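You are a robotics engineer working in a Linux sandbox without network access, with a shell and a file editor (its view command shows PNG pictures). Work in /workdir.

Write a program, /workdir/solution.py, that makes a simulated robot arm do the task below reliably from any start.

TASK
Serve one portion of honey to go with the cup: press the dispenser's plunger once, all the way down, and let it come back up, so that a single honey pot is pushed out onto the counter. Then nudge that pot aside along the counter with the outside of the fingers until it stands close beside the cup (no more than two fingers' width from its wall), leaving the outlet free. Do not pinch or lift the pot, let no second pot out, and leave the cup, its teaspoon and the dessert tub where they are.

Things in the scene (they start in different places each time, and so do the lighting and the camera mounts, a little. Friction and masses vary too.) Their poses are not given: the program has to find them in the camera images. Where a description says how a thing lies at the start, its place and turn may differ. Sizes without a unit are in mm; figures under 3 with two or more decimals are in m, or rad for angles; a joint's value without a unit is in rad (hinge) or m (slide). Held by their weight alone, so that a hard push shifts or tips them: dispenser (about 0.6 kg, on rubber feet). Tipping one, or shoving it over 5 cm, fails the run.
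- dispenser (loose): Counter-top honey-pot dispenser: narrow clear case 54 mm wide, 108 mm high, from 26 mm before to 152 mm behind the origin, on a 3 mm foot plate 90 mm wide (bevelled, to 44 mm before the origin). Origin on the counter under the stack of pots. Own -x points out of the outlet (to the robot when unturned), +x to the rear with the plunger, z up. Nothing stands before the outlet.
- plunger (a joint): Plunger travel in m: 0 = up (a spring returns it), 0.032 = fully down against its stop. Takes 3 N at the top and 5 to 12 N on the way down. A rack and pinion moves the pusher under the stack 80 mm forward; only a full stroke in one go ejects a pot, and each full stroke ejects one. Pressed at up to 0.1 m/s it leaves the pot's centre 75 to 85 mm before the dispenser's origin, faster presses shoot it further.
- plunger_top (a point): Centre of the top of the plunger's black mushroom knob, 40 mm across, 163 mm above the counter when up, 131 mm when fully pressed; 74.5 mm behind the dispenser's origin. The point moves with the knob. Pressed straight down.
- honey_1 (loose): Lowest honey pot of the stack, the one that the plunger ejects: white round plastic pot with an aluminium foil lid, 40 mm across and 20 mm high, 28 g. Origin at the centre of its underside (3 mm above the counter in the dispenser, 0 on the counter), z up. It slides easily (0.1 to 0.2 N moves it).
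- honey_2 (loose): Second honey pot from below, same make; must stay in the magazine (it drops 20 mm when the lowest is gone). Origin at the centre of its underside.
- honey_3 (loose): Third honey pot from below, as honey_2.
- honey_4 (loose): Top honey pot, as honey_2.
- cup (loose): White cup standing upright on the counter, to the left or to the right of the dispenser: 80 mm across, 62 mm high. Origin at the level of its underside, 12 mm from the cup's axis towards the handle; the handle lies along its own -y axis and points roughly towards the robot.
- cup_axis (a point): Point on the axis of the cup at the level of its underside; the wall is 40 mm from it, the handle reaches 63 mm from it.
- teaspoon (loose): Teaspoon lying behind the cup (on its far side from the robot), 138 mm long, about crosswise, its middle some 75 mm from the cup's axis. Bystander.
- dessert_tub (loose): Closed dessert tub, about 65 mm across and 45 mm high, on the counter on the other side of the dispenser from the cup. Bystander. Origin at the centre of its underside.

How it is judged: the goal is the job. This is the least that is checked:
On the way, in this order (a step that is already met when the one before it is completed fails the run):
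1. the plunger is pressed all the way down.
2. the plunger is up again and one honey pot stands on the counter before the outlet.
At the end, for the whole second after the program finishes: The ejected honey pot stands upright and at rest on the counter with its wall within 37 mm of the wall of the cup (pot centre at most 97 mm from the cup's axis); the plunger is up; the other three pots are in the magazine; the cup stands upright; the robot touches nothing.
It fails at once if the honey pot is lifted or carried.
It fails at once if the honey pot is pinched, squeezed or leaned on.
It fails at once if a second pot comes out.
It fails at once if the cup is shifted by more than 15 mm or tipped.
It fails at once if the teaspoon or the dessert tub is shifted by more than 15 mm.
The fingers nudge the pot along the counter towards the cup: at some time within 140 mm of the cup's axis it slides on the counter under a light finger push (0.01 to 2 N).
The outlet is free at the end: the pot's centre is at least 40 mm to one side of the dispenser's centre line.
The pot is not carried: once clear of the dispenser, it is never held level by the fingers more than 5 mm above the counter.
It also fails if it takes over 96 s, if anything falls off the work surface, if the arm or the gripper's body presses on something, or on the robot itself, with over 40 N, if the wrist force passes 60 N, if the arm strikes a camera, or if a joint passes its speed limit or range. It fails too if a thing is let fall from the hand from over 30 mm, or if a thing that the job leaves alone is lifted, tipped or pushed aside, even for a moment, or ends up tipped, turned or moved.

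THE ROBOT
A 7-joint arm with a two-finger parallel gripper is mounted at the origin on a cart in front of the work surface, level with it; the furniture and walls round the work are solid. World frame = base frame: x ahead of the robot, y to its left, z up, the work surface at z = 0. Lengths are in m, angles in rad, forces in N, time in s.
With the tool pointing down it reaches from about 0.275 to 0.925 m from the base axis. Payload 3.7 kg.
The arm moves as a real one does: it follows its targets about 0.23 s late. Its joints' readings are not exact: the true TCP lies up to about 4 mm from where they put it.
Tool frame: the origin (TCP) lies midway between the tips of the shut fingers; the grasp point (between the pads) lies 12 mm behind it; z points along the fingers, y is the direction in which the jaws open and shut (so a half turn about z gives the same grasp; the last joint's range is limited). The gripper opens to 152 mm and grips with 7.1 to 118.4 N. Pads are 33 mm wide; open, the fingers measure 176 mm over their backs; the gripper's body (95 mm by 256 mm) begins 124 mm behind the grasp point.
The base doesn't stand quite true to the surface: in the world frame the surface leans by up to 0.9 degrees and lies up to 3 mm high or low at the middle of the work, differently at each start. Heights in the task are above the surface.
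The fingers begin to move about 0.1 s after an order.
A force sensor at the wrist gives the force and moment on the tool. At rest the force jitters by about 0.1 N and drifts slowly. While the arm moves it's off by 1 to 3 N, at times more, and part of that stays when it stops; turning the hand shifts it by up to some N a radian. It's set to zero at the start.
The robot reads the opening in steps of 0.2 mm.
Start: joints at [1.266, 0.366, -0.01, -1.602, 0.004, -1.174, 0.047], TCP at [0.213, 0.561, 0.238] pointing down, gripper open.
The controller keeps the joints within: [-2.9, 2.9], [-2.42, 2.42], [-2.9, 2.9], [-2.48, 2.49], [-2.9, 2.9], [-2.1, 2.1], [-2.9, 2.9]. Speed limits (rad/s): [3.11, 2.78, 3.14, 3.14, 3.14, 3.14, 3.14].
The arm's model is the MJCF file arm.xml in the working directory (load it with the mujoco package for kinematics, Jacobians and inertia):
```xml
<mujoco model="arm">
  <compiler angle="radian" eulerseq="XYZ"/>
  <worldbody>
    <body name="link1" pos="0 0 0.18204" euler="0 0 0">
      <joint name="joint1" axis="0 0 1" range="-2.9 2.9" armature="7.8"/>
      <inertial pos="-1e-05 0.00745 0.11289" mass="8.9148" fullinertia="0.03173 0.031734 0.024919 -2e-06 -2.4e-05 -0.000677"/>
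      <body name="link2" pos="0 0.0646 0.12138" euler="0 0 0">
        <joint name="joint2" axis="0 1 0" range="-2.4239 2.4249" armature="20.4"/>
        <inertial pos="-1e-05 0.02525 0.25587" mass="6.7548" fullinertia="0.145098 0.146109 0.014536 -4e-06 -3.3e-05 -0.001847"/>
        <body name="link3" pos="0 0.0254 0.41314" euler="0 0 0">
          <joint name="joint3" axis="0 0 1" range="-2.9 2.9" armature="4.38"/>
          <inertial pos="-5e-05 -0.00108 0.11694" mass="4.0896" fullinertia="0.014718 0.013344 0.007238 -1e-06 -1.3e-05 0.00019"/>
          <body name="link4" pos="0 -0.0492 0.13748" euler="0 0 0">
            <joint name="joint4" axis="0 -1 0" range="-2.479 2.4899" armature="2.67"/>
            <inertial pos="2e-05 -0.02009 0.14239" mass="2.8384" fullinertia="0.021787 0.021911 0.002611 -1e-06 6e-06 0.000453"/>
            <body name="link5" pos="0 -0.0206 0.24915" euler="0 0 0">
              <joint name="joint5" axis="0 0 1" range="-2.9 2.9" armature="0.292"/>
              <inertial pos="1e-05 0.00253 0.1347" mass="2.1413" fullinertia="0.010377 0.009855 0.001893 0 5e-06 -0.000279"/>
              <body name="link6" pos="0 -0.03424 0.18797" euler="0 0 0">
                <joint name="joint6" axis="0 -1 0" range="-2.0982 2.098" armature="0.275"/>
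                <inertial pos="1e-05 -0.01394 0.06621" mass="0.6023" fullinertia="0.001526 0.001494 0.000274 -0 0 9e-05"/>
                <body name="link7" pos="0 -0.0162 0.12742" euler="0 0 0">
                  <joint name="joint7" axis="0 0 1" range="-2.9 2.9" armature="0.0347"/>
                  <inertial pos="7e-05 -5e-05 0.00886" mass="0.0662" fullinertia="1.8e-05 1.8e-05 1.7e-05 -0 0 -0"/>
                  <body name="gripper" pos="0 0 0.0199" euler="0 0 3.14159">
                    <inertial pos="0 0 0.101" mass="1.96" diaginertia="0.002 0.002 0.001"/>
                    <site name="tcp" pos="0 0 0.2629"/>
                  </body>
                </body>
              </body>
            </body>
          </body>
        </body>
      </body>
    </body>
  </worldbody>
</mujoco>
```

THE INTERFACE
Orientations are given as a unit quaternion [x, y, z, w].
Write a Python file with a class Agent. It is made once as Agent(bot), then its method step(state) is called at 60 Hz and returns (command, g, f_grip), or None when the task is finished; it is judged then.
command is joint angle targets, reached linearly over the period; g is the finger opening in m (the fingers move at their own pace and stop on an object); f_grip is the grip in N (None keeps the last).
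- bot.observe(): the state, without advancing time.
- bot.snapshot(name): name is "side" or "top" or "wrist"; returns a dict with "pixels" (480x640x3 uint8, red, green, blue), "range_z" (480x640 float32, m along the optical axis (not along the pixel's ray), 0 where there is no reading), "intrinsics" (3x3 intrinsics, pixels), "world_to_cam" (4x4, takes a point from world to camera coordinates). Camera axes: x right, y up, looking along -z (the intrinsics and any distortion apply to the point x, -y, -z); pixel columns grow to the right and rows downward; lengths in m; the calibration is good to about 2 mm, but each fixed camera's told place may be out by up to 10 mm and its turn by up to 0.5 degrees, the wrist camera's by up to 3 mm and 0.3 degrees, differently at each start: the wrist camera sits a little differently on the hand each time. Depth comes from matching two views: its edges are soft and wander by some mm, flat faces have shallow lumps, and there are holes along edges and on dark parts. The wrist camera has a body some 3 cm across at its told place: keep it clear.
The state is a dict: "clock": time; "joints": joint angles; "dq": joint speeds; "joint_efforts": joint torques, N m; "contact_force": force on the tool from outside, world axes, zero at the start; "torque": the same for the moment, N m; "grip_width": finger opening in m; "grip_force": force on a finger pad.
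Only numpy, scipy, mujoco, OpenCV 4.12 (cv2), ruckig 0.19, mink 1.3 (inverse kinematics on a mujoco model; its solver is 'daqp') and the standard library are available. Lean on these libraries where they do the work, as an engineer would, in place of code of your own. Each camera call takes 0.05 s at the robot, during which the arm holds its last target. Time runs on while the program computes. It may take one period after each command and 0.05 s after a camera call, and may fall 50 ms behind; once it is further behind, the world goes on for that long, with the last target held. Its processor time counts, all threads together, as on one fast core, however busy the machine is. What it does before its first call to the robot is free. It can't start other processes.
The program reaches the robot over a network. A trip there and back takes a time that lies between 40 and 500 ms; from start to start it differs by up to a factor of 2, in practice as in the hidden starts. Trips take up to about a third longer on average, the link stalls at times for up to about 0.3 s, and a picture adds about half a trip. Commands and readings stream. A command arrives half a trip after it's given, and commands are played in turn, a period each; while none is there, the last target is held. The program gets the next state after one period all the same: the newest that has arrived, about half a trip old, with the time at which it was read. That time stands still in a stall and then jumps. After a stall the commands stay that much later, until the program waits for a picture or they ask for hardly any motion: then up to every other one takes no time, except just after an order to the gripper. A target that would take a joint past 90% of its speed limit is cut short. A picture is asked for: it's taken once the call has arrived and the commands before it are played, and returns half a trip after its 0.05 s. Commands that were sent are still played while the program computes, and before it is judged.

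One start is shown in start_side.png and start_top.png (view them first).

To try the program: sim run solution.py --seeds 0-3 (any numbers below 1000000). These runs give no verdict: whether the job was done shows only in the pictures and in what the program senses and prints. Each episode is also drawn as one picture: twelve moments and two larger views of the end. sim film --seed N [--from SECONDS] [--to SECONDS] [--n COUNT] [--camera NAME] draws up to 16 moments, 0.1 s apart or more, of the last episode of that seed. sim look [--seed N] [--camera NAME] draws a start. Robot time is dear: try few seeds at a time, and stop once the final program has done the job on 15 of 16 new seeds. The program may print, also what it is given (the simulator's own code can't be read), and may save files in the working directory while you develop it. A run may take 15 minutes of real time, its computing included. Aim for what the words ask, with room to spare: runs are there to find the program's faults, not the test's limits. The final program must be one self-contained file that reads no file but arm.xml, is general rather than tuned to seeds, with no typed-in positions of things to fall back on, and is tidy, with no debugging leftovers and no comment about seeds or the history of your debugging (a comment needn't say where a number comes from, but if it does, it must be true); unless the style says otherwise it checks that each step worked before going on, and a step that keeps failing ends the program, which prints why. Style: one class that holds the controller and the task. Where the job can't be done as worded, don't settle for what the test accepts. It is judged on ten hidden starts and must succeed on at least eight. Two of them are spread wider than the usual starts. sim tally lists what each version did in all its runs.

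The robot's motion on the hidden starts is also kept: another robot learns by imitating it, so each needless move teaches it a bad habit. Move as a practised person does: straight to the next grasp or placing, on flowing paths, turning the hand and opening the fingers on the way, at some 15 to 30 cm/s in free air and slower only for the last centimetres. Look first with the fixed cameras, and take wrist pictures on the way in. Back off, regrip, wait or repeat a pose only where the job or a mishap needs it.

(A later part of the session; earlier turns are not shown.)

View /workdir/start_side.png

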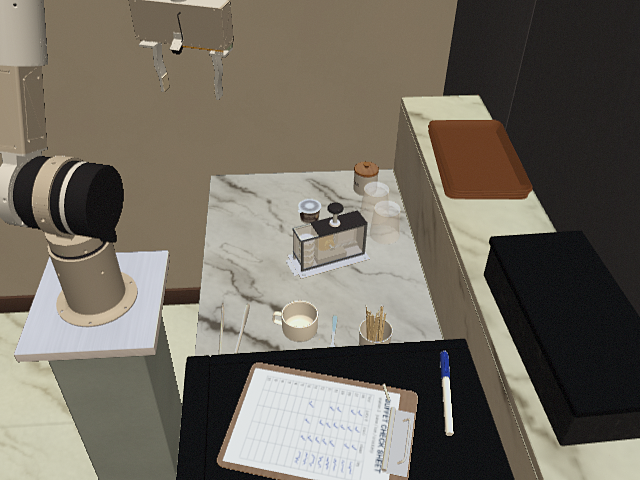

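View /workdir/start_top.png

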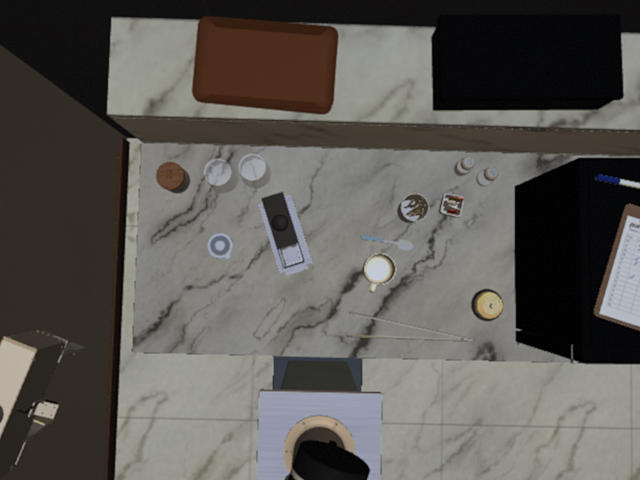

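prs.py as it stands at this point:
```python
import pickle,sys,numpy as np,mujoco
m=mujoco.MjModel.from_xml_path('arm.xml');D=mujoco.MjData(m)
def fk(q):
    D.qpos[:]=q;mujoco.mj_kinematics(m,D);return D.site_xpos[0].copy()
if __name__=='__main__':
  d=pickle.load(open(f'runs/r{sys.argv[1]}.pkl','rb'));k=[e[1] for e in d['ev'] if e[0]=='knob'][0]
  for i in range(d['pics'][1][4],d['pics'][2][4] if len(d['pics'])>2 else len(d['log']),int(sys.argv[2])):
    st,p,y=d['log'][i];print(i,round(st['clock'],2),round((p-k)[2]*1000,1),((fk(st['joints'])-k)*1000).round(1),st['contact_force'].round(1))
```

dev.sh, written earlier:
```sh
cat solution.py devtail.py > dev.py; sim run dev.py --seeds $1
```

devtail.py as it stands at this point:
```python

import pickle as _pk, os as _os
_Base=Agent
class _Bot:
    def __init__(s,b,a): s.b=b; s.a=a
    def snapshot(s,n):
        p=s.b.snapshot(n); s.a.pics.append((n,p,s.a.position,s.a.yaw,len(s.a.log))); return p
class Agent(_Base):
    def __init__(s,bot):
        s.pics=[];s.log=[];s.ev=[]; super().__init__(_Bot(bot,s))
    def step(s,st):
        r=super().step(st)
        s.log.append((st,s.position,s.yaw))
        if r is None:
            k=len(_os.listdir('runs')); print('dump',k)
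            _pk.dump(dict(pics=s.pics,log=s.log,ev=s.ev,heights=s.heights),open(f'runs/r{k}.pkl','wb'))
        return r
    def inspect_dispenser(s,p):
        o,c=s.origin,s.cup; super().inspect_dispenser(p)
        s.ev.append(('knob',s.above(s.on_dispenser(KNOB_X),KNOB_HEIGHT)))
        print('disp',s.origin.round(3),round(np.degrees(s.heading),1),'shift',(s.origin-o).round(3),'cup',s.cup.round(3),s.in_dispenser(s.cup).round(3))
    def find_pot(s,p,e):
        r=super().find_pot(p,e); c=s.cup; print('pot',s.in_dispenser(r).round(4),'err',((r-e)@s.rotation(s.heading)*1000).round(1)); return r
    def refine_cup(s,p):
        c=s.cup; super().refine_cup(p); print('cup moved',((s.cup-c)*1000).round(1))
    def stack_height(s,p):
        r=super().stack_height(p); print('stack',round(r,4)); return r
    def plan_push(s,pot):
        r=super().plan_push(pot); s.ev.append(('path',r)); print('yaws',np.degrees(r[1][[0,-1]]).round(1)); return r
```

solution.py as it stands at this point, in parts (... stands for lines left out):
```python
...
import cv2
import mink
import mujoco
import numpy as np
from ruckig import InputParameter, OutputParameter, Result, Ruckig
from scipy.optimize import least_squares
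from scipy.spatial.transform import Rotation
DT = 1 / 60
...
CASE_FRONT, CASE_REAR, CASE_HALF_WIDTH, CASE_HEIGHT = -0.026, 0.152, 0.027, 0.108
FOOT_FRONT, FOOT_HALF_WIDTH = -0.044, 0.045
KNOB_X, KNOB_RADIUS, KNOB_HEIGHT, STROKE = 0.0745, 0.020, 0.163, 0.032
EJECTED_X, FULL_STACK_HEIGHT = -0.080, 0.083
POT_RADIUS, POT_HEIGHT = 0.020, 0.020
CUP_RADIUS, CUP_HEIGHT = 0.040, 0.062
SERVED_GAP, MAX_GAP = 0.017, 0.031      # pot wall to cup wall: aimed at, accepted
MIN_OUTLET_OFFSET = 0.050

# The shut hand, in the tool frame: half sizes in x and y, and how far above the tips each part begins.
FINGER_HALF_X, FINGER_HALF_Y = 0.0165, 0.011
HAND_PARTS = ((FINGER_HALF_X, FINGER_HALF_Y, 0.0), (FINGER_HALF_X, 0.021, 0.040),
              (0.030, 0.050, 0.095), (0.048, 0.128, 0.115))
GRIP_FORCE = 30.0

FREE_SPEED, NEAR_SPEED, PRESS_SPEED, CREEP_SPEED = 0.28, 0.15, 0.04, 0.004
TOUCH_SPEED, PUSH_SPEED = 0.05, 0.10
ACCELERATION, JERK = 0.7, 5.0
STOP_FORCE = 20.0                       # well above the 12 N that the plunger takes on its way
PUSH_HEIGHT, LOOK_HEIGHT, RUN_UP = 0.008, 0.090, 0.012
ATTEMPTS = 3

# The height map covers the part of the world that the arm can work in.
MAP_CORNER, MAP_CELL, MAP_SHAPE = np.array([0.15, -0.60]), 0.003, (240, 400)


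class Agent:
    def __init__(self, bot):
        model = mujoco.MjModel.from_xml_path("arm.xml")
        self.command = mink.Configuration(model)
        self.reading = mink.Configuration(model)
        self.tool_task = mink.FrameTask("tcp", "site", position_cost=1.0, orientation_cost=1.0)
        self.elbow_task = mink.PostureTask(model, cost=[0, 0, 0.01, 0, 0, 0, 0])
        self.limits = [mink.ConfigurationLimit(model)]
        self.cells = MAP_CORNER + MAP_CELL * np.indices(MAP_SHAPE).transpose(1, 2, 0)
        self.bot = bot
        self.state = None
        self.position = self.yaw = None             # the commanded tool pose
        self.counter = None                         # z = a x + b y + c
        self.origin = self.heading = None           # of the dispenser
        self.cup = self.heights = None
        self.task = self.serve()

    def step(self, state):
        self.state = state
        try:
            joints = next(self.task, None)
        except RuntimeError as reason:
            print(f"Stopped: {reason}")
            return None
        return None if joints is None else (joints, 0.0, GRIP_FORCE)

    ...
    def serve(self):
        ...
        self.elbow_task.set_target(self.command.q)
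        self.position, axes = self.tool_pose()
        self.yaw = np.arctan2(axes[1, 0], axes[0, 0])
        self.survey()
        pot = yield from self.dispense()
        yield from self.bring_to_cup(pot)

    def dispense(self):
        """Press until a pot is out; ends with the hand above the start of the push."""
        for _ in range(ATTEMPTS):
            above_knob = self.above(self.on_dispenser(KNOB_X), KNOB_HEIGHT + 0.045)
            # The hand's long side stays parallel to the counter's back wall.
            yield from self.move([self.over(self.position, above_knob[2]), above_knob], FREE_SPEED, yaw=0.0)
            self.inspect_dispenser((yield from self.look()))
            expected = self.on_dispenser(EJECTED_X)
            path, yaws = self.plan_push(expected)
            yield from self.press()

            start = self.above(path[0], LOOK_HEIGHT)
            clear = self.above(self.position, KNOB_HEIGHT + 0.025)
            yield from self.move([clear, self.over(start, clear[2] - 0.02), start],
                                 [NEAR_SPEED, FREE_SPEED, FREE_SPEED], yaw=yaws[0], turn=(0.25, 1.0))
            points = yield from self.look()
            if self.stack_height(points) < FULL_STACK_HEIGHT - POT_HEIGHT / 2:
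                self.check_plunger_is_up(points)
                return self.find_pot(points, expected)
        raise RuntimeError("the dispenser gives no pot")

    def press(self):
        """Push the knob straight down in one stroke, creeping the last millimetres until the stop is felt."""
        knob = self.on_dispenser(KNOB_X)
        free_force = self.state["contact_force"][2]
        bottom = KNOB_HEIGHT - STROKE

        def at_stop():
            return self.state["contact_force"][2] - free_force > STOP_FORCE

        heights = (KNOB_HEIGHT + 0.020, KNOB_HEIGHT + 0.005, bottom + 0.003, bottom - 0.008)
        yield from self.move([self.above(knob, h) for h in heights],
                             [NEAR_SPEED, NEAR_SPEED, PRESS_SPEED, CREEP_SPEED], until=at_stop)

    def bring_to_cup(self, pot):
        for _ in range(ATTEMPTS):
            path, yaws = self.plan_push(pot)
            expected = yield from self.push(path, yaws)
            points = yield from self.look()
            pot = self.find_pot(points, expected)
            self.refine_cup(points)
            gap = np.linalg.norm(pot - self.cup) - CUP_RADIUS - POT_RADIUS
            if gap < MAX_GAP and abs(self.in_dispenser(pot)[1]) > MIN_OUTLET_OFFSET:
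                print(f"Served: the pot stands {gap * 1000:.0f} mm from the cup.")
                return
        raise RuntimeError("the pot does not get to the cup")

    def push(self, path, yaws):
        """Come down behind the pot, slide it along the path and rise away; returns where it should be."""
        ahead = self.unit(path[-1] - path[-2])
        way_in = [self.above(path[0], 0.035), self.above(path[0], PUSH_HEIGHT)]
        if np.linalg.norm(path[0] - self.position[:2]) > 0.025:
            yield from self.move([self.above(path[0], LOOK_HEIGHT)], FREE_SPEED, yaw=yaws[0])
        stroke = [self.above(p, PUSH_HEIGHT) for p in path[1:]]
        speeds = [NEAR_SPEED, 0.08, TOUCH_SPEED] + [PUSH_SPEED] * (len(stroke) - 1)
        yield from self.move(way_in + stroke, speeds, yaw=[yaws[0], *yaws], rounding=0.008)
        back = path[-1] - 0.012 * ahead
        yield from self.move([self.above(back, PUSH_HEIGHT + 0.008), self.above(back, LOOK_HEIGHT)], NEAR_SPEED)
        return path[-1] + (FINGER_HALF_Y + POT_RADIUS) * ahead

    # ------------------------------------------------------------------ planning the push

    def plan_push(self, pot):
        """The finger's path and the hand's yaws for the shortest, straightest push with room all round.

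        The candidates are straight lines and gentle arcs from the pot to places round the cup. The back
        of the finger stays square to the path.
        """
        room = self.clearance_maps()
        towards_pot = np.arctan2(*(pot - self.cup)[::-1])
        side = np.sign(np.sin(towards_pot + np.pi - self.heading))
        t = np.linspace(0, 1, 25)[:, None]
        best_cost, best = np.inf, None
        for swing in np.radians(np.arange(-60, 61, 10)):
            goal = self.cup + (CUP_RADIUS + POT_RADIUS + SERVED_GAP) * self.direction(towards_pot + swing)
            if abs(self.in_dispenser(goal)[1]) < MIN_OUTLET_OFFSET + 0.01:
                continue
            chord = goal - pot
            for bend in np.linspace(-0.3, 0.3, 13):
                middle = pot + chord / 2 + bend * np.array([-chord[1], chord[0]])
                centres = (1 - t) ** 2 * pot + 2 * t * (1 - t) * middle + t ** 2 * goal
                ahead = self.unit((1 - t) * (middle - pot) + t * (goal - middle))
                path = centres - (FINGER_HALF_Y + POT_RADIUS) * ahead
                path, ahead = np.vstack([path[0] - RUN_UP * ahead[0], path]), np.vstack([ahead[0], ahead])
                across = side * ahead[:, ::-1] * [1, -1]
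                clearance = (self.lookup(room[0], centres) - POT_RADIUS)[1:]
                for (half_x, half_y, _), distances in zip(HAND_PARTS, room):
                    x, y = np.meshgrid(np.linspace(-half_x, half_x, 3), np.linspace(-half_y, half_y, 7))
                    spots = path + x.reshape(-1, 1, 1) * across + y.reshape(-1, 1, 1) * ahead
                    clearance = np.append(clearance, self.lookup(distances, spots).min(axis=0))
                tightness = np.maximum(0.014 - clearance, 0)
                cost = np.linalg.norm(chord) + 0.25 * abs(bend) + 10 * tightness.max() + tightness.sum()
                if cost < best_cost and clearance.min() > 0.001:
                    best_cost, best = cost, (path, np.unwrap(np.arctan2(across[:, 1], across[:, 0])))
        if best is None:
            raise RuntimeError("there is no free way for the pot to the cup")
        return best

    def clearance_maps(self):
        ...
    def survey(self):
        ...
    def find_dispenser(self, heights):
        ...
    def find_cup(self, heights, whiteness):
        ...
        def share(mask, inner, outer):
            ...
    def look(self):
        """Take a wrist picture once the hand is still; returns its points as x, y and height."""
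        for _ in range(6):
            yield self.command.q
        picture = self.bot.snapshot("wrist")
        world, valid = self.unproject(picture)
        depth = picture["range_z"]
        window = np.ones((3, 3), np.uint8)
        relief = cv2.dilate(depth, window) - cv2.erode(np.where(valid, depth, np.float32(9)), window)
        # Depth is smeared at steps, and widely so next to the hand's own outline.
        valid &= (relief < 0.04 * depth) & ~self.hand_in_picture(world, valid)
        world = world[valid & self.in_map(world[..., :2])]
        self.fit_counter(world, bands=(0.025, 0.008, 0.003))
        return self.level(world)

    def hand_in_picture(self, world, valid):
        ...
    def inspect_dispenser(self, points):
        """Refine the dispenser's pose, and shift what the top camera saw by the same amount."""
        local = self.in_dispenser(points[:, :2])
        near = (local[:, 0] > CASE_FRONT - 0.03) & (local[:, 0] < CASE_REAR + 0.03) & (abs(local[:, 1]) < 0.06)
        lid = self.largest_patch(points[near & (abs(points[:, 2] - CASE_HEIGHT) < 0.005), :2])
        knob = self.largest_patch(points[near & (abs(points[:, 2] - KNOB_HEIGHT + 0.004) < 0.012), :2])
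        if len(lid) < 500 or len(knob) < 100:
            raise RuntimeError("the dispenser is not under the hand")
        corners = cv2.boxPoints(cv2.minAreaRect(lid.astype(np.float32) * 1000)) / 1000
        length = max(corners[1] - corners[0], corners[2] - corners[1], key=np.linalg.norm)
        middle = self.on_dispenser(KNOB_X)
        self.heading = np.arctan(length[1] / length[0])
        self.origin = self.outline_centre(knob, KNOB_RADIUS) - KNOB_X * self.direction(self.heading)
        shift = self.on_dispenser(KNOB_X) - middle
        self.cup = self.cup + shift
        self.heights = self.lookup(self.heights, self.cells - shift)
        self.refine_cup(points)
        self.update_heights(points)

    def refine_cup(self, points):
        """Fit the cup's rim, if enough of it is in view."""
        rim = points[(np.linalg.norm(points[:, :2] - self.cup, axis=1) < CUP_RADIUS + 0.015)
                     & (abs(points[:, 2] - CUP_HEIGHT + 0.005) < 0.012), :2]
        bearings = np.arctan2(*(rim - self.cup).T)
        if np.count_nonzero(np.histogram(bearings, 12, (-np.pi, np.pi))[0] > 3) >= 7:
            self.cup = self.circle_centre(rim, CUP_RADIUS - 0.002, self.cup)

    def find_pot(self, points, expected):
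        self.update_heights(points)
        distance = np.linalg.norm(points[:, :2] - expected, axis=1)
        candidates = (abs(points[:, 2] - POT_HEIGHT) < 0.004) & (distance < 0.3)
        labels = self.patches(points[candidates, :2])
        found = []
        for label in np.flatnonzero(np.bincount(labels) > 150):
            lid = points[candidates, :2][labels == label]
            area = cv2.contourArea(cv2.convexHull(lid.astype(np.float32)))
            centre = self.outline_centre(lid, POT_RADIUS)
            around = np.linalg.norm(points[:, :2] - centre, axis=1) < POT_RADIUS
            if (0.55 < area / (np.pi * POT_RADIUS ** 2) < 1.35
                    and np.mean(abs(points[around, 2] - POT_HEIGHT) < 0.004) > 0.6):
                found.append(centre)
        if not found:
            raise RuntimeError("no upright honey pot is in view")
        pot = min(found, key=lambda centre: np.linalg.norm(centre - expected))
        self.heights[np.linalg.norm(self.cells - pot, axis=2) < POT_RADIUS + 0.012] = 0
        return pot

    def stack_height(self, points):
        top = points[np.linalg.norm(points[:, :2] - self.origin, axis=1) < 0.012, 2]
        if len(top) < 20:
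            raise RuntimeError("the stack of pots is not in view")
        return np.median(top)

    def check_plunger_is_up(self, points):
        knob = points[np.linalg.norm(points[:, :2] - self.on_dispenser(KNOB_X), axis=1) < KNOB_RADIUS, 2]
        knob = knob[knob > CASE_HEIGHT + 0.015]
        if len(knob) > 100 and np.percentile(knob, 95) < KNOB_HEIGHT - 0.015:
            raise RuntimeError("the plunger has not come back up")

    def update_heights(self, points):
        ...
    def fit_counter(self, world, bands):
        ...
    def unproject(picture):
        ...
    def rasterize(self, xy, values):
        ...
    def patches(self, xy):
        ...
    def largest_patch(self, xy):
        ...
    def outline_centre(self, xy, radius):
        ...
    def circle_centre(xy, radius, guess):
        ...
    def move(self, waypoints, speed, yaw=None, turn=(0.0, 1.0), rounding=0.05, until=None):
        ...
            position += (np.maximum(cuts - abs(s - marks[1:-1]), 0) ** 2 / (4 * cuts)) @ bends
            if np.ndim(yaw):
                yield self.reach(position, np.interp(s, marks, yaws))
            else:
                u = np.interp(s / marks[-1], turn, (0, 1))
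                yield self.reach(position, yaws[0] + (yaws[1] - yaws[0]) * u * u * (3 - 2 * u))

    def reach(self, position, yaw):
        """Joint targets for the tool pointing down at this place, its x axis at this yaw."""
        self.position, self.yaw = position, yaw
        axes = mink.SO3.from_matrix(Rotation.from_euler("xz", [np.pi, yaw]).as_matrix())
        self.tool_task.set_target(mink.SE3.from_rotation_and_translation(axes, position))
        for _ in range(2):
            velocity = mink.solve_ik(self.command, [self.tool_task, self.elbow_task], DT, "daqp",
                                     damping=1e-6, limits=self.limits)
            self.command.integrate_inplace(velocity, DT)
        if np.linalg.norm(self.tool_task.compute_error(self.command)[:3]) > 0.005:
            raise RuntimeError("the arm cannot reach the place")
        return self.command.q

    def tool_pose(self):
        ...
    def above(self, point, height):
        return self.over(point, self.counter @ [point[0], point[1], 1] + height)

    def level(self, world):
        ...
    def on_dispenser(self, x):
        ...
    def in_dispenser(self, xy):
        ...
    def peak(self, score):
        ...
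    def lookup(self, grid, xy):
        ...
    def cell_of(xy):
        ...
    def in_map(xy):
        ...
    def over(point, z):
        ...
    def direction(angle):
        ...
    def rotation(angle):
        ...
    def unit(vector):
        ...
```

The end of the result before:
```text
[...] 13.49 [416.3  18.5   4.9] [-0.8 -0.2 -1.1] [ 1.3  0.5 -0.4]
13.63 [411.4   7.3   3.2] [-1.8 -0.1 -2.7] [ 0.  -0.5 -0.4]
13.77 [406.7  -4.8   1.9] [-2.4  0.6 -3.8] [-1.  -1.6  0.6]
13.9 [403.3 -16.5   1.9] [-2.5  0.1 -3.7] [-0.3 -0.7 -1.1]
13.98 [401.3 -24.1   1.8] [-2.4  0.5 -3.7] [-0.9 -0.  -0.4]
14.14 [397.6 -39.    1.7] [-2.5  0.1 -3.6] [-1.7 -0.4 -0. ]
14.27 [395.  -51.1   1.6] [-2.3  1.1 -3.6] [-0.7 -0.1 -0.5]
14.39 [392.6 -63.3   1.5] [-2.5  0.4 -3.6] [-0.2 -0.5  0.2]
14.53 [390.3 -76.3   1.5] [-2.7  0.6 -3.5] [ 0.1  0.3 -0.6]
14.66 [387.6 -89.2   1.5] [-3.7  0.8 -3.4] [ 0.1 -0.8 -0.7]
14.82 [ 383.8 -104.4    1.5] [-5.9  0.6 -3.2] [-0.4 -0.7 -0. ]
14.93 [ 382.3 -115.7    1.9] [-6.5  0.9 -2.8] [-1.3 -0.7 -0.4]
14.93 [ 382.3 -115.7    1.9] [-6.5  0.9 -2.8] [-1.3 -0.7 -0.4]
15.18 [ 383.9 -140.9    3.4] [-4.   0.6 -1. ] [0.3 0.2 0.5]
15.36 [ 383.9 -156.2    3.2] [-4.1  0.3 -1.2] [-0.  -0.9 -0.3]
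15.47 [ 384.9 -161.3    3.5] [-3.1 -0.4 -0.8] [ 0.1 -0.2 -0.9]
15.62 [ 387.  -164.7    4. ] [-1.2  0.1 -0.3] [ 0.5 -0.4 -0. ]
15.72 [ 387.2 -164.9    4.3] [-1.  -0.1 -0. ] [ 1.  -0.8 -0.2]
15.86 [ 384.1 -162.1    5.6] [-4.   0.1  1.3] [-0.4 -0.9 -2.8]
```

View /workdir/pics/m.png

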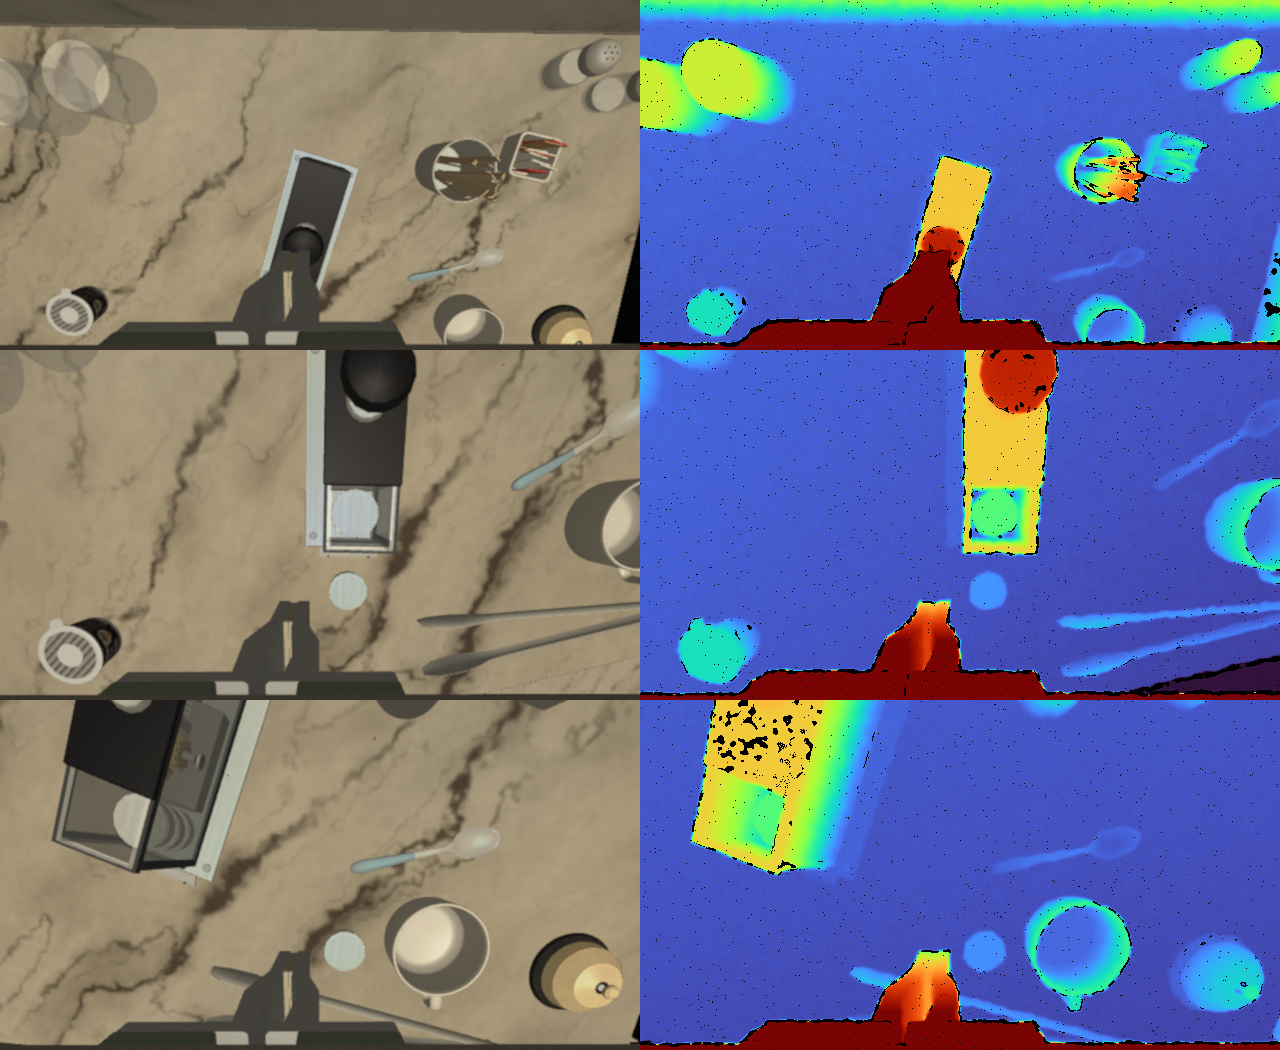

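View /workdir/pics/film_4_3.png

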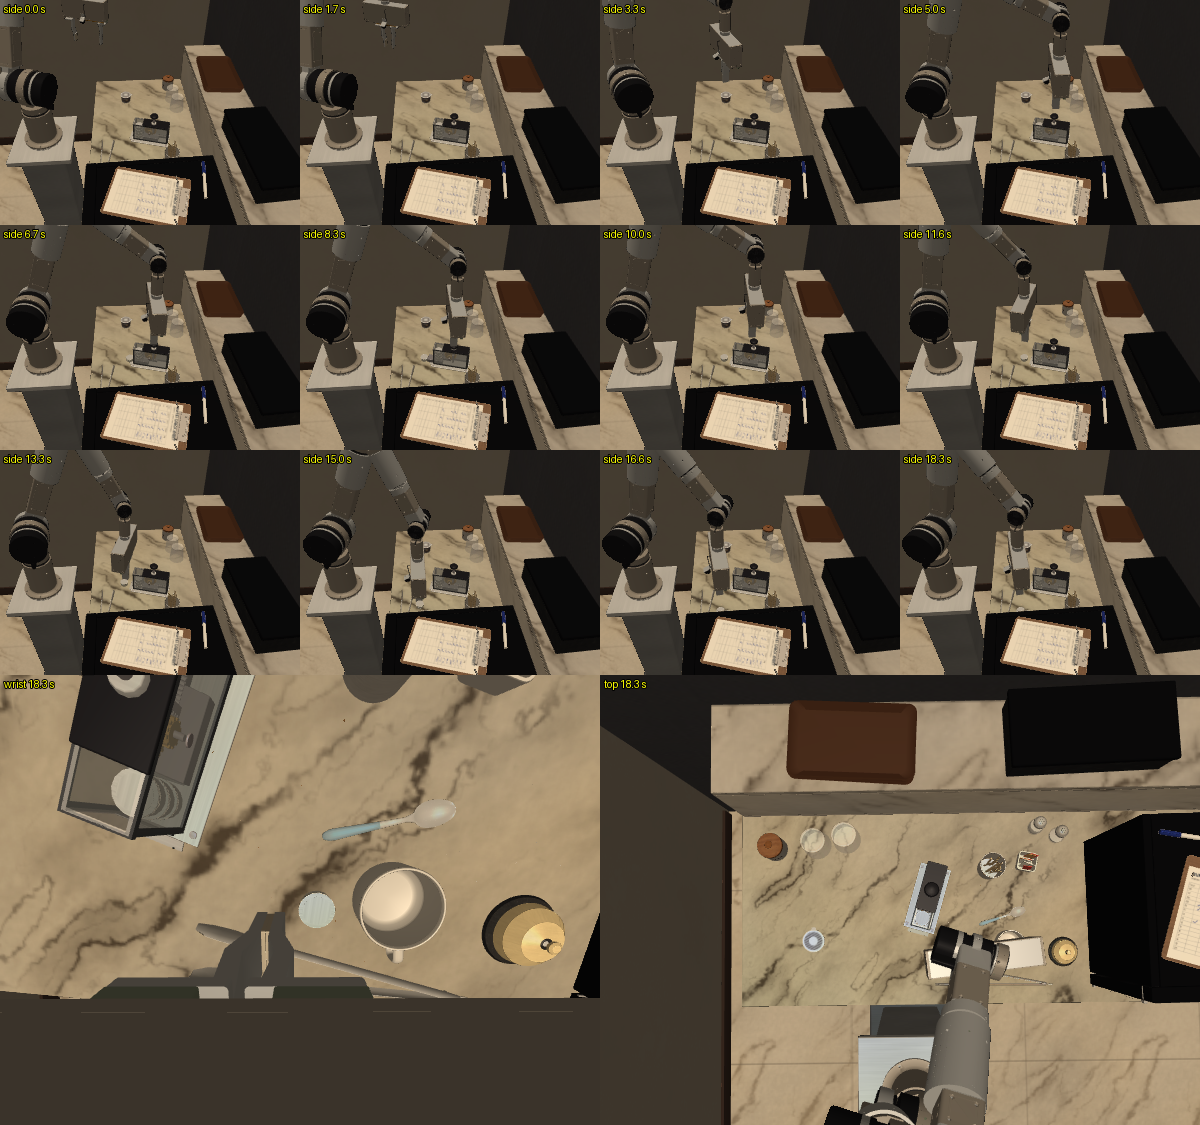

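```bash
cd /workdir; cat > jt.py <<'E'
import pickle,sys,numpy as np,solution as S
d=pickle.load(open(f'runs/r{sys.argv[1]}.pkl','rb'));a=S.Agent(None);L=d['log']
a.command.update(L[0][0]['joints']);a.elbow_task.set_target(a.command.q)
Q=np.array([a.reach(p,y).copy() for _,p,y in L]);i0=d['pics'][2][4]
Q=Q[i0:];L=L[i0:];t=np.array([l[0]['clock'] for l in L]);M=np.array([l[0]['joints'] for l in L]);t=t[1:];M=M[1:];tc=t[0]+np.arange(len(Q))/60
best=min(np.arange(0,1.2,.005),key=lambda lag:np.abs(np.interp(t-lag,tc,Q[:,0])-M[:,0]).mean());print(best)
C=np.array([np.interp(t-best,tc,Q[:,j]) for j in range(7)]).T;V=np.array([np.interp(t-best,tc,np.gradient(Q[:,j])*60) for j in range(7)]).T
np.set_printoptions(linewidth=200,suppress=True)
for i in range(20,len(t),6): print(round(t[i],2),((M-C)[i]*1000).round(1),(V[i]*1000).round(0))
E
python jt.py 0
```

```text
0.7000000000000001
11.69 [ 0.5 -0.4 -0.   0.2 -0.1 -0.3 -0. ] [-0.  3. -0. -1.  0.  4.  0.]
11.79 [ 0.5 -0.2 -0.   0.1 -0.  -0.2  0. ] [-0.  3. -0. -1.  0.  4.  0.]
11.88 [ 0.5 -0.1 -0.   0.1 -0.  -0.   0. ] [-0.  3. -0. -1.  0.  4.  0.]
12.0 [ 0.5  1.8 -0.  -1.1 -0.1  3.8  0. ] [-0.  3. -0. -1.  0.  4.  0.]
12.1 [ 0.6  8.  -0.  -4.2 -0.1 14.3  0.1] [ -2.  26.  -0. -13.   1.  39.   0.]
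12.19 [ 1.1 16.  -0.  -7.6 -0.2 26.1  0.2] [-11. 123.   0. -58.   3. 180.   2.]
12.28 [ 2.4 20.3 -0.  -8.4 -0.6 30.1  0.2] [ -19.  227.    0. -100.    5.  327.    3.]
12.38 [ 4.6 18.7  0.  -6.3  0.5 23.9  0.1] [ -23.  286.    0. -112.    8.  398.    2.]
12.5 [ 4.9  9.2  0.  -2.2  0.3  8.5  0.1] [-17. 224.  -0. -75.   7. 300.   1.]
12.61 [ 3.4  4.1  0.  -0.8  0.1  3.  -0. ] [ -6. 108.  -0. -35.   3. 143.   2.]
12.69 [ 2.1  3.9  0.  -1.2  0.1  5.2 -0.2] [ -4.  90.   0. -30.   3. 120.  -1.]
12.8 [ 1.   3.7  0.  -1.5  0.2  6.7  0.5] [ -1. 151.   0. -52.   5. 203.  -6.]
12.88 [ 0.3  2.4  0.  -0.9  0.1  4.3  1. ] [ -0. 162.   0. -53.   6. 215.  -6.]
12.96 [-0.6  0.2  0.  -0.2  0.  -0.   1.4] [ -0. 158.  -0. -49.   6. 207.  -6.]
13.03 [-1.2 -2.2  0.1  0.5 -0.1 -4.2  1.1] [-25.  76.  -0. -34.   3. 110. -28.]
13.2 [-2.9 -1.3  0.  -0.7 -0.  -0.9 -2.3] [-38.  15.  -0. -21.   1.  36. -39.]
13.31 [-3.3 -1.6  0.  -0.9 -0.  -0.7 -3.7] [-106.  -16.   -0.  -40.    0.   24. -107.]
13.4 [-2.7  0.1  0.  -1.  -0.   0.1 -7.3] [-108.  -18.   -0.  -41.    0.   23. -108.]
13.51 [ -5.3   2.2   0.   -1.9   0.    1.1 -12.9] [-131.  -23.    0.  -53.    0.   30. -252.]
13.62 [ -5.6   5.4   0.   -1.6   0.    0.9 -12.1] [-215.  -34.    0.  -78.    0.   44. -410.]
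13.71 [-4.5  8.3  0.  -0.9  0.   0.5 -8.9] [-225.  -30.    0.  -71.    0.   41. -425.]
13.82 [-3.1  9.3  0.  -0.3 -0.   0.  -5.1] [-231.  -26.    0.  -61.    0.   35. -434.]
13.92 [-1.3  9.3  0.   0.3 -0.  -0.2 -1.8] [-236.  -21.    0.  -51.    0.   30. -440.]
13.97 [-0.7  9.3  0.   0.4 -0.  -0.3 -0.8] [-238.  -19.    0.  -47.    0.   27. -442.]
14.07 [-0.   9.4  0.   0.5 -0.  -0.4  0.5] [-242.  -15.    0.  -37.    0.   22. -448.]
14.18 [ 0.3  9.3  0.   0.6 -0.1 -0.4  1.1] [-245.   -9.    0.  -25.    0.   16. -452.]
14.28 [ 0.5  9.3  0.   0.5 -0.1 -0.4  1.4] [-248.   -4.    0.  -15.    0.   10. -455.]
14.38 [ 0.5  9.3  0.   0.5 -0.1 -0.4  1.6] [-249.    0.    0.   -5.    0.    5. -457.]
14.48 [ 0.6  9.1  0.   0.3 -0.1 -0.4  1.7] [-250.    5.    0.    5.    0.   -0. -458.]
14.58 [ 0.7  8.4  0.  -0.6 -0.1 -0.   1.9] [-250.    9.    0.   15.    0.   -6. -458.]
14.68 [ 0.7  7.2  0.  -2.6 -0.1  0.8  2. ] [-250.   14.    0.   25.    0.  -11. -457.]
14.8 [ 0.8  5.1  0.  -6.6 -0.1  2.7  2. ] [-247.   20.    0.   38.    0.  -18. -453.]
14.92 [  0.8   2.5   0.  -10.3  -0.1   5.1   2.2] [-244.   25.    0.   50.    0.  -25. -449.]
14.93 [  0.8   2.1   0.  -10.4  -0.1   5.5   2.1] [-244.   26.    0.   51.    0.  -25. -448.]
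14.93 [  0.8   2.1   0.  -10.4  -0.1   5.5   2.1] [-244.   26.    0.   51.    0.  -25. -448.]
15.17 [  0.9  -2.4   0.  -10.4  -0.1   8.3   2.3] [-235.   36.    0.   74.    0.  -38. -436.]
15.31 [  2.4  -2.5   0.  -11.2  -0.1   8.9   6.6] [-223.   41.   -0.   85.    0.  -44. -418.]
15.4 [  6.7  -3.2   0.  -12.5  -0.1   8.7  16.6] [-145.   29.   -0.   61.    0.  -32. -272.]
15.49 [ 7.4 -3.   0.  -9.9 -0.1  6.5 16.7] [-30.   6.  -0.  13.   0.  -7. -57.]
15.61 [ 3.2 -1.5  0.  -4.9 -0.1  3.6  7.4] [ 6. -5. -0. -1. -0. -3.  6.]
15.69 [ 0.2  0.7  0.  -2.5 -0.1  3.   2.5] [ 63. -53.  -0. -16.  -2. -37.  65.]
15.77 [-8.1  7.6  0.  -0.1  0.1  4.8 -5.9] [ 158. -131.   -0.  -37.   -4.  -94.  161.]
15.88 [-18.5  24.7   0.    0.5   1.   13.8 -13.6] [  58. -279.    0.   62.  -11. -340.   68.]
```

```bash
cd /workdir; python - <<'E'
s=open('solution.py').read()
def between(a,b,new):
    global s
    i=s.index(a);j=s.index(b,i);s=s[:i]+new+s[j:]
between('FREE_SPEED, NEAR','# The height map','''FREE_SPEED, NEAR_SPEED, PRESS_SPEED, TOUCH_SPEED, PUSH_SPEED = 0.28, 0.16, 0.05, 0.05, 0.10
ACCELERATION, JERK = 0.7, 5.0
CREEP_SPEED, LOADING_SPEED = 0.005, 0.001
MAX_LEAD = 0.002                        # of the target over the tips; the arm pushes some 10 N per mm
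STOP_FORCE = 15.0                       # above the 12 N that the plunger may take on its way
PUSH_HEIGHT = 0.011                     # joint friction lets the tips sag by up to 5 mm on the way
LOOK_HEIGHT, RUN_UP = 0.090, 0.012
ATTEMPTS = 3

''')
s=s.replace("        self.cup = self.heights = None\n","        self.cup = self.heights = None\n        self.height_error = 0.0                     # of the wrist camera, felt at the plunger's stop\n")
between('    def dispense(','    def bring_to_cup','''    def dispense(self):
        """Press until a pot is out and return its place; ends with the hand above the start of the push."""
        for attempt in range(ATTEMPTS):
            # Short of the knob the fingers do not hide it. The hand's long side is kept along the counter.
            viewpoint = self.above(self.on_dispenser(KNOB_X) - [0.030, 0], KNOB_HEIGHT + 0.055)
            rise = [self.over(self.position, viewpoint[2])] if attempt else []
            yield from self.move([*rise, viewpoint], FREE_SPEED, yaw=0.0)
            self.inspect_dispenser((yield from self.look()))
            expected = self.on_dispenser(EJECTED_X)
            path, yaws = self.plan_push(expected)
            yield from self.press()

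            clear = self.above(self.position, KNOB_HEIGHT + 0.035)
            yield from self.move([clear, self.above(path[0], KNOB_HEIGHT), self.above(path[0], LOOK_HEIGHT)],
                                 [NEAR_SPEED, FREE_SPEED, FREE_SPEED], yaw=yaws[0], turn=(0.2, 0.95))
            points = yield from self.look()
            self.check_plunger_is_up(points)
            self.refine_cup(points)
            pot = self.find_pot(points, expected)
            if pot is not None and self.in_dispenser(pot)[0] < FOOT_FRONT - POT_RADIUS / 2:
                return pot
            if not self.stack_is_full(points):
                raise RuntimeError("a pot has left the stack, but none stands before the outlet")
        raise RuntimeError("the dispenser gives no pot")

    def press(self):
        """Push the knob straight down in one stroke, creeping the last millimetres until the stop is felt."""
        knob = self.on_dispenser(KNOB_X)
        free_force = self.state["contact_force"][2]
        bottom = self.above(knob, KNOB_HEIGHT - STROKE)
        way = [self.above(knob, KNOB_HEIGHT + 0.035), self.above(knob, KNOB_HEIGHT + 0.005), bottom + [0, 0, 0.002]]
        yield from self.move(way, [NEAR_SPEED, NEAR_SPEED, PRESS_SPEED], end_speed=CREEP_SPEED)
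        while self.position[2] > bottom[2] - 0.010:
            tips = self.tool_pose()[0][2]
            if self.state["contact_force"][2] - free_force > STOP_FORCE and tips < bottom[2] + 0.006:
                self.height_error += tips - bottom[2]
                return
            # The readings come late, so the target must not run far ahead of them.
            speed = CREEP_SPEED if self.position[2] > min(bottom[2], tips - MAX_LEAD) else LOADING_SPEED
            yield self.reach(self.position - [0, 0, speed * DT], self.yaw)

''')
s=s.replace('''            pot = self.find_pot(points, expected)
            self.refine_cup(points)
''','''            self.refine_cup(points)
            pot = self.find_pot(points, expected)
            if pot is None:
                raise RuntimeError("no upright honey pot is in view after the push")
''')
between('        way_in = [','        back = path','''        if np.linalg.norm(path[0] - self.position[:2]) > 0.025:
            yield from self.move([self.above(path[0], LOOK_HEIGHT)], FREE_SPEED, yaw=yaws[0])
        way = [self.above(path[0], 0.045), *(self.above(point, PUSH_HEIGHT) for point in path)]
        speeds = [NEAR_SPEED, NEAR_SPEED, TOUCH_SPEED] + [PUSH_SPEED] * (len(path) - 2)
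        yield from self.move(way, speeds, yaw=[yaws[0], *yaws], rounding=0.012)
''')
s=s.replace("for _ in range(6):\n            yield self.command.q","for _ in range(10):\n            yield self.command.q")
s=s.replace("> 3) >= 7:","> 3) >= 5:")
s=s.replace('''            raise RuntimeError("no upright honey pot is in view")
''','''            return None
''')
s=s.replace('''    def find_pot(self, points, expected):
''','''    def find_pot(self, points, expected):
        """The centre of the pot-sized lid nearest to the expected place, or None."""
''')
between('    def stack_height','    def check_plunger','''    def stack_is_full(self, points):
        top = points[np.linalg.norm(points[:, :2] - self.origin, axis=1) < 0.012, 2]
        return len(top) > 20 and np.median(top) > FULL_STACK_HEIGHT - POT_HEIGHT / 2

''')
between('    def move(','    def reach(','''    def move(self, waypoints, speed, yaw=None, turn=(0.0, 1.0), rounding=0.05, end_speed=0.0):
        """Move the tool through the waypoints on one path with rounded corners.

        speed is one limit, or one for each leg. yaw is one for each waypoint, or the final one, which is
        reached during the part `turn` of the way.
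        """
        corners = np.vstack([self.position, *waypoints])
        legs = np.maximum(np.linalg.norm(np.diff(corners, axis=0), axis=1), 1e-6)
        marks = np.r_[0, np.cumsum(legs)]
        yaws = np.r_[self.yaw, self.yaw if yaw is None else yaw]
        cuts = np.minimum(rounding, np.minimum(legs[:-1], legs[1:]) / 2)
        bends = np.diff(np.diff(corners, axis=0) / legs[:, None], axis=0)
        for s in self.progress(marks, np.broadcast_to(speed, legs.shape), end_speed):
            position = np.array([np.interp(s, marks, axis) for axis in corners.T])
            position += (np.maximum(cuts - abs(s - marks[1:-1]), 0) ** 2 / (4 * cuts)) @ bends
            if np.ndim(yaw):
                yield self.reach(position, np.interp(s, marks, yaws))
            else:
                u = np.interp(s / marks[-1], turn, (0, 1))
                yield self.reach(position, yaws[0] + (yaws[1] - yaws[0]) * u * u * (3 - 2 * u))

    @staticmethod
    def progress(marks, speeds, end_speed):
        """The distance gone at each period, jerk-limited, keeping to each leg's speed between the marks."""
        generator, goal, sample = Ruckig(1, DT), InputParameter(1), OutputParameter(1)
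        goal.max_acceleration, goal.max_jerk = [ACCELERATION], [JERK]
        for mark, speed, next_speed in zip(marks[1:], speeds, [*speeds[1:], end_speed]):
            if speed == next_speed:
                continue
            goal.target_position, goal.target_velocity = [mark], [min(speed, next_speed)]
            goal.max_velocity = [speed]
            result = Result.Working
            while result == Result.Working:
                result = generator.update(goal, sample)
                sample.pass_to_input(goal)
                yield sample.new_position[0]

''')
s=s.replace("[point[0], point[1], 1] + height)","[point[0], point[1], 1] + self.height_error + height)")
open('solution.py','w').write(s)
s=open('devtail.py').read()
between('    def stack_height','    def plan_push','''    def check_plunger_is_up(s,p):
        k=p[np.linalg.norm(p[:,:2]-s.on_dispenser(KNOB_X),axis=1)<.02,2];k=k[k>.123]
        print('herr',round(s.height_error*1000,1),'stack',np.median(p[np.linalg.norm(p[:,:2]-s.origin,axis=1)<.012,2]).round(3),'knob',len(k),len(k) and np.percentile(k,95).round(3)); super().check_plunger_is_up(p)
''')
s=s.replace("c=s.cup; print('pot'","\n        if r is not None: print('pot'").replace("round(1)); return r\n    def refine","round(1))\n        return r\n    def refine")
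open('devtail.py','w').write(s)
E
sh dev.sh 1-2; python prs.py 1 5
```

```text
seed 1: ran (16.47 s, 0.49 s of it while the program computed)
  peaks (forces smoothed over 0.04 s; joint_speed as a share of its limit): {'wrist_N': 19.13, 'joint_speed': 0.21}
  printed:
    cup moved [0. 0.]
    disp [0.593 0.053] -8.0 shift [ 0.004 -0.013] cup [0.457 0.329] [-0.173  0.255]
    yaws [1.3 1.3]
    herr 1.1 stack 0.064 knob 3430 0.164
    cup moved [0. 0.]
    pot [-0.0809 -0.0011] err [-0.9 -1.1]
    yaws [ 2.6 36. ]
    cup moved [ 7.6 -6.2]
    pot [-0.1711  0.1823] err [-0.2  2.7]
    Served: the pot stands 8 mm from the cup.
    dump 1
seed 2: ran (16.59 s, 0.44 s of it while the program computed)
  peaks (forces smoothed over 0.04 s; joint_speed as a share of its limit): {'wrist_N': 20.99, 'joint_speed': 0.2}
  printed:
    cup moved [11.2 -4.1]
    disp [ 0.578 -0.019] 6.8 shift [-0.014 -0.008] cup [0.478 0.347] [-0.056  0.375]
    yaws [3.2 3.2]
    herr 1.0 stack 0.064 knob 3269 0.164
    cup moved [0. 0.]
    pot [-0.079   0.0018] err [1.  1.8]
    yaws [3.3 3.3]
    cup moved [-2.8  0.9]
    pot [-0.0617  0.2968] err [-0.7 -1.6]
    Served: the pot stands 20 mm from the cup.
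    dump 2
seed 1 drawn, picture: /workdir/pics/film_6_1.png
seed 2 drawn, picture: /workdir/pics/film_6_2.png
2 run
184 3.7 56.9 [-85.7  71.3  62.5] [-1.4 -0.4 -1.4]
189 4.54 56.5 [-34.6  13.   57.2] [-1.6  0.1 -0.4]
194 4.62 54.3 [-34.6  12.8  57.1] [-1.4  0.1 -0.2]
199 4.72 49.7 [-34.5  12.6  57. ] [-1.6  0.3 -0.3]
204 4.8 43.3 [-34.5  12.5  57. ] [-1.4  0.5  0. ]
209 4.87 35.3 [-34.4  12.4  57. ] [-1.3  0.2 -0. ]
214 4.96 24.6 [-34.4  12.3  56.9] [-1.7  0.1 -0. ]
219 5.04 14.4 [-34.3  12.3  56.9] [-1.6  0.3  0.3]
224 5.09 8.0 [-34.2  12.2  56.8] [-1.8  0.3  0.3]
229 5.2 3.7 [-32.3  11.5  56. ] [-2.1  0.7  0.7]
234 5.28 -0.5 [-28.5  10.   53.6] [-1.7 -0.1 -0.1]
239 5.37 -4.6 [-24.    7.9  49.8] [-2.1  0.2  0.3]
244 5.46 -8.8 [-17.    5.   44.2] [-1.5  0.1  0.8]
249 5.54 -13.0 [-9.4  2.4 36.5] [ 0.6 -0.2  1.3]
254 5.62 -17.1 [-4.9  0.8 28. ] [-1.8  0.4 -1.3]
259 5.69 -21.3 [-0.5  0.1 21.2] [-1.3 -0.3 -1.2]
264 5.79 -25.5 [ 3.6  0.6 14.6] [-0.4  0.4 -0.3]
269 5.85 -28.9 [ 3.3  0.5 10.6] [-1.2  0.  -0.2]
274 5.93 -30.0 [2.2 0.4 5.1] [-1.3  0.3 -0.3]
279 6.02 -30.3 [1.6 0.3 0.3] [-1.1  1.   3.2]
284 6.11 -30.7 [ 1.5  0.3 -4.6] [-0.8  1.3  3.4]
289 6.19 -31.2 [ 1.4  0.3 -9.1] [-0.1  1.4  3.7]
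294 6.29 -31.6 [  1.1   0.2 -14.5] [0.8 0.9 3.4]
299 6.38 -32.0 [  1.    0.2 -19. ] [0.4 1.  3.2]
304 6.44 -32.1 [  0.8   0.1 -22.4] [1.9 1.2 3.4]
309 6.53 -32.2 [  0.6   0.1 -25.9] [2.2 0.3 3.3]
314 6.62 -32.3 [  0.5   0.  -28.3] [2.1 0.9 3.3]
319 6.71 -32.4 [  0.4   0.  -29.5] [1.7 0.5 4.3]
324 6.77 -32.5 [  0.4   0.  -30. ] [2.2 0.5 4.1]
329 6.85 -32.6 [  0.4   0.  -30.5] [2.4 1.1 3.8]
334 6.94 -32.8 [  0.4   0.  -30.8] [ 1.5  1.7 10.2]
339 7.03 -32.9 [  0.5   0.  -30.8] [ 0.8  1.7 11.7]
344 7.11 -33.0 [  0.5   0.1 -30.8] [ 0.2  1.9 13. ]
349 7.18 -32.9 [  0.5   0.1 -30.9] [-0.4  1.7 13.8]
354 7.29 -31.1 [  0.5   0.  -30.9] [-0.6  1.7 14.9]
359 7.36 -24.9 [  0.5   0.1 -30.9] [-1.   1.7 15.5]
364 7.44 -14.3 [  0.5   0.  -30.9] [-1.4  1.8 16.5]
369 7.54 -1.2 [  0.5   0.  -30.9] [-1.7  1.9 17.8]
374 7.62 11.2 [  0.6   0.  -31. ] [-2.   2.1 18.5]
379 7.68 20.5 [  0.6   0.  -31. ] [-2.   1.9 19.1]
384 7.77 26.7 [  0.6   0.1 -31. ] [-2.1  2.1 19.2]
389 7.88 29.8 [  0.6   0.  -31. ] [-2.   2.  19.2]
394 7.92 29.1 [  0.6   0.1 -31. ] [-2.2  2.  19.2]
399 7.99 24.7 [  0.3  -0.  -30.9] [ 5.6  1.6 17.2]
404 8.11 19.8 [ -5.8  -0.6 -27.6] [-1.1  0.3 -1.4]
409 8.19 14.9 [ -6.7  -0.7 -16.9] [-1.8  1.2 -1.7]
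414 8.28 9.9 [-5.2 -0.4 -2.4] [-1.2  0.2  0.7]
419 8.36 1.2 [-5.7 -0.4 10.7] [-1.1  0.1  0.9]
424 8.43 -13.3 [-7.4 -0.6 20.5] [-1.6  0.3 -0.1]
429 8.54 -31.6 [-15.5  -2.2  28.9] [1.1 1.1 0.8]
434 8.6 -48.4 [-26.8  -3.8  29. ] [-1.9  1.6 -0.4]
439 8.68 -60.3 [-42.7  -6.1  27.4] [-0.   0.4 -0.4]
444 8.8 -67.3 [-68.   -9.6  23.2] [-0.3 -0.5  0. ]
449 8.87 -69.8 [-83.8 -11.8  20. ] [-1.6 -0.7 -0. ]
454 8.95 -70.0 [-104.   -14.6   15.3] [-2.6  0.2 -0.1]
459 9.03 -70.0 [-121.6  -17.1    8.2] [-2.6 -0.4  0.6]
```

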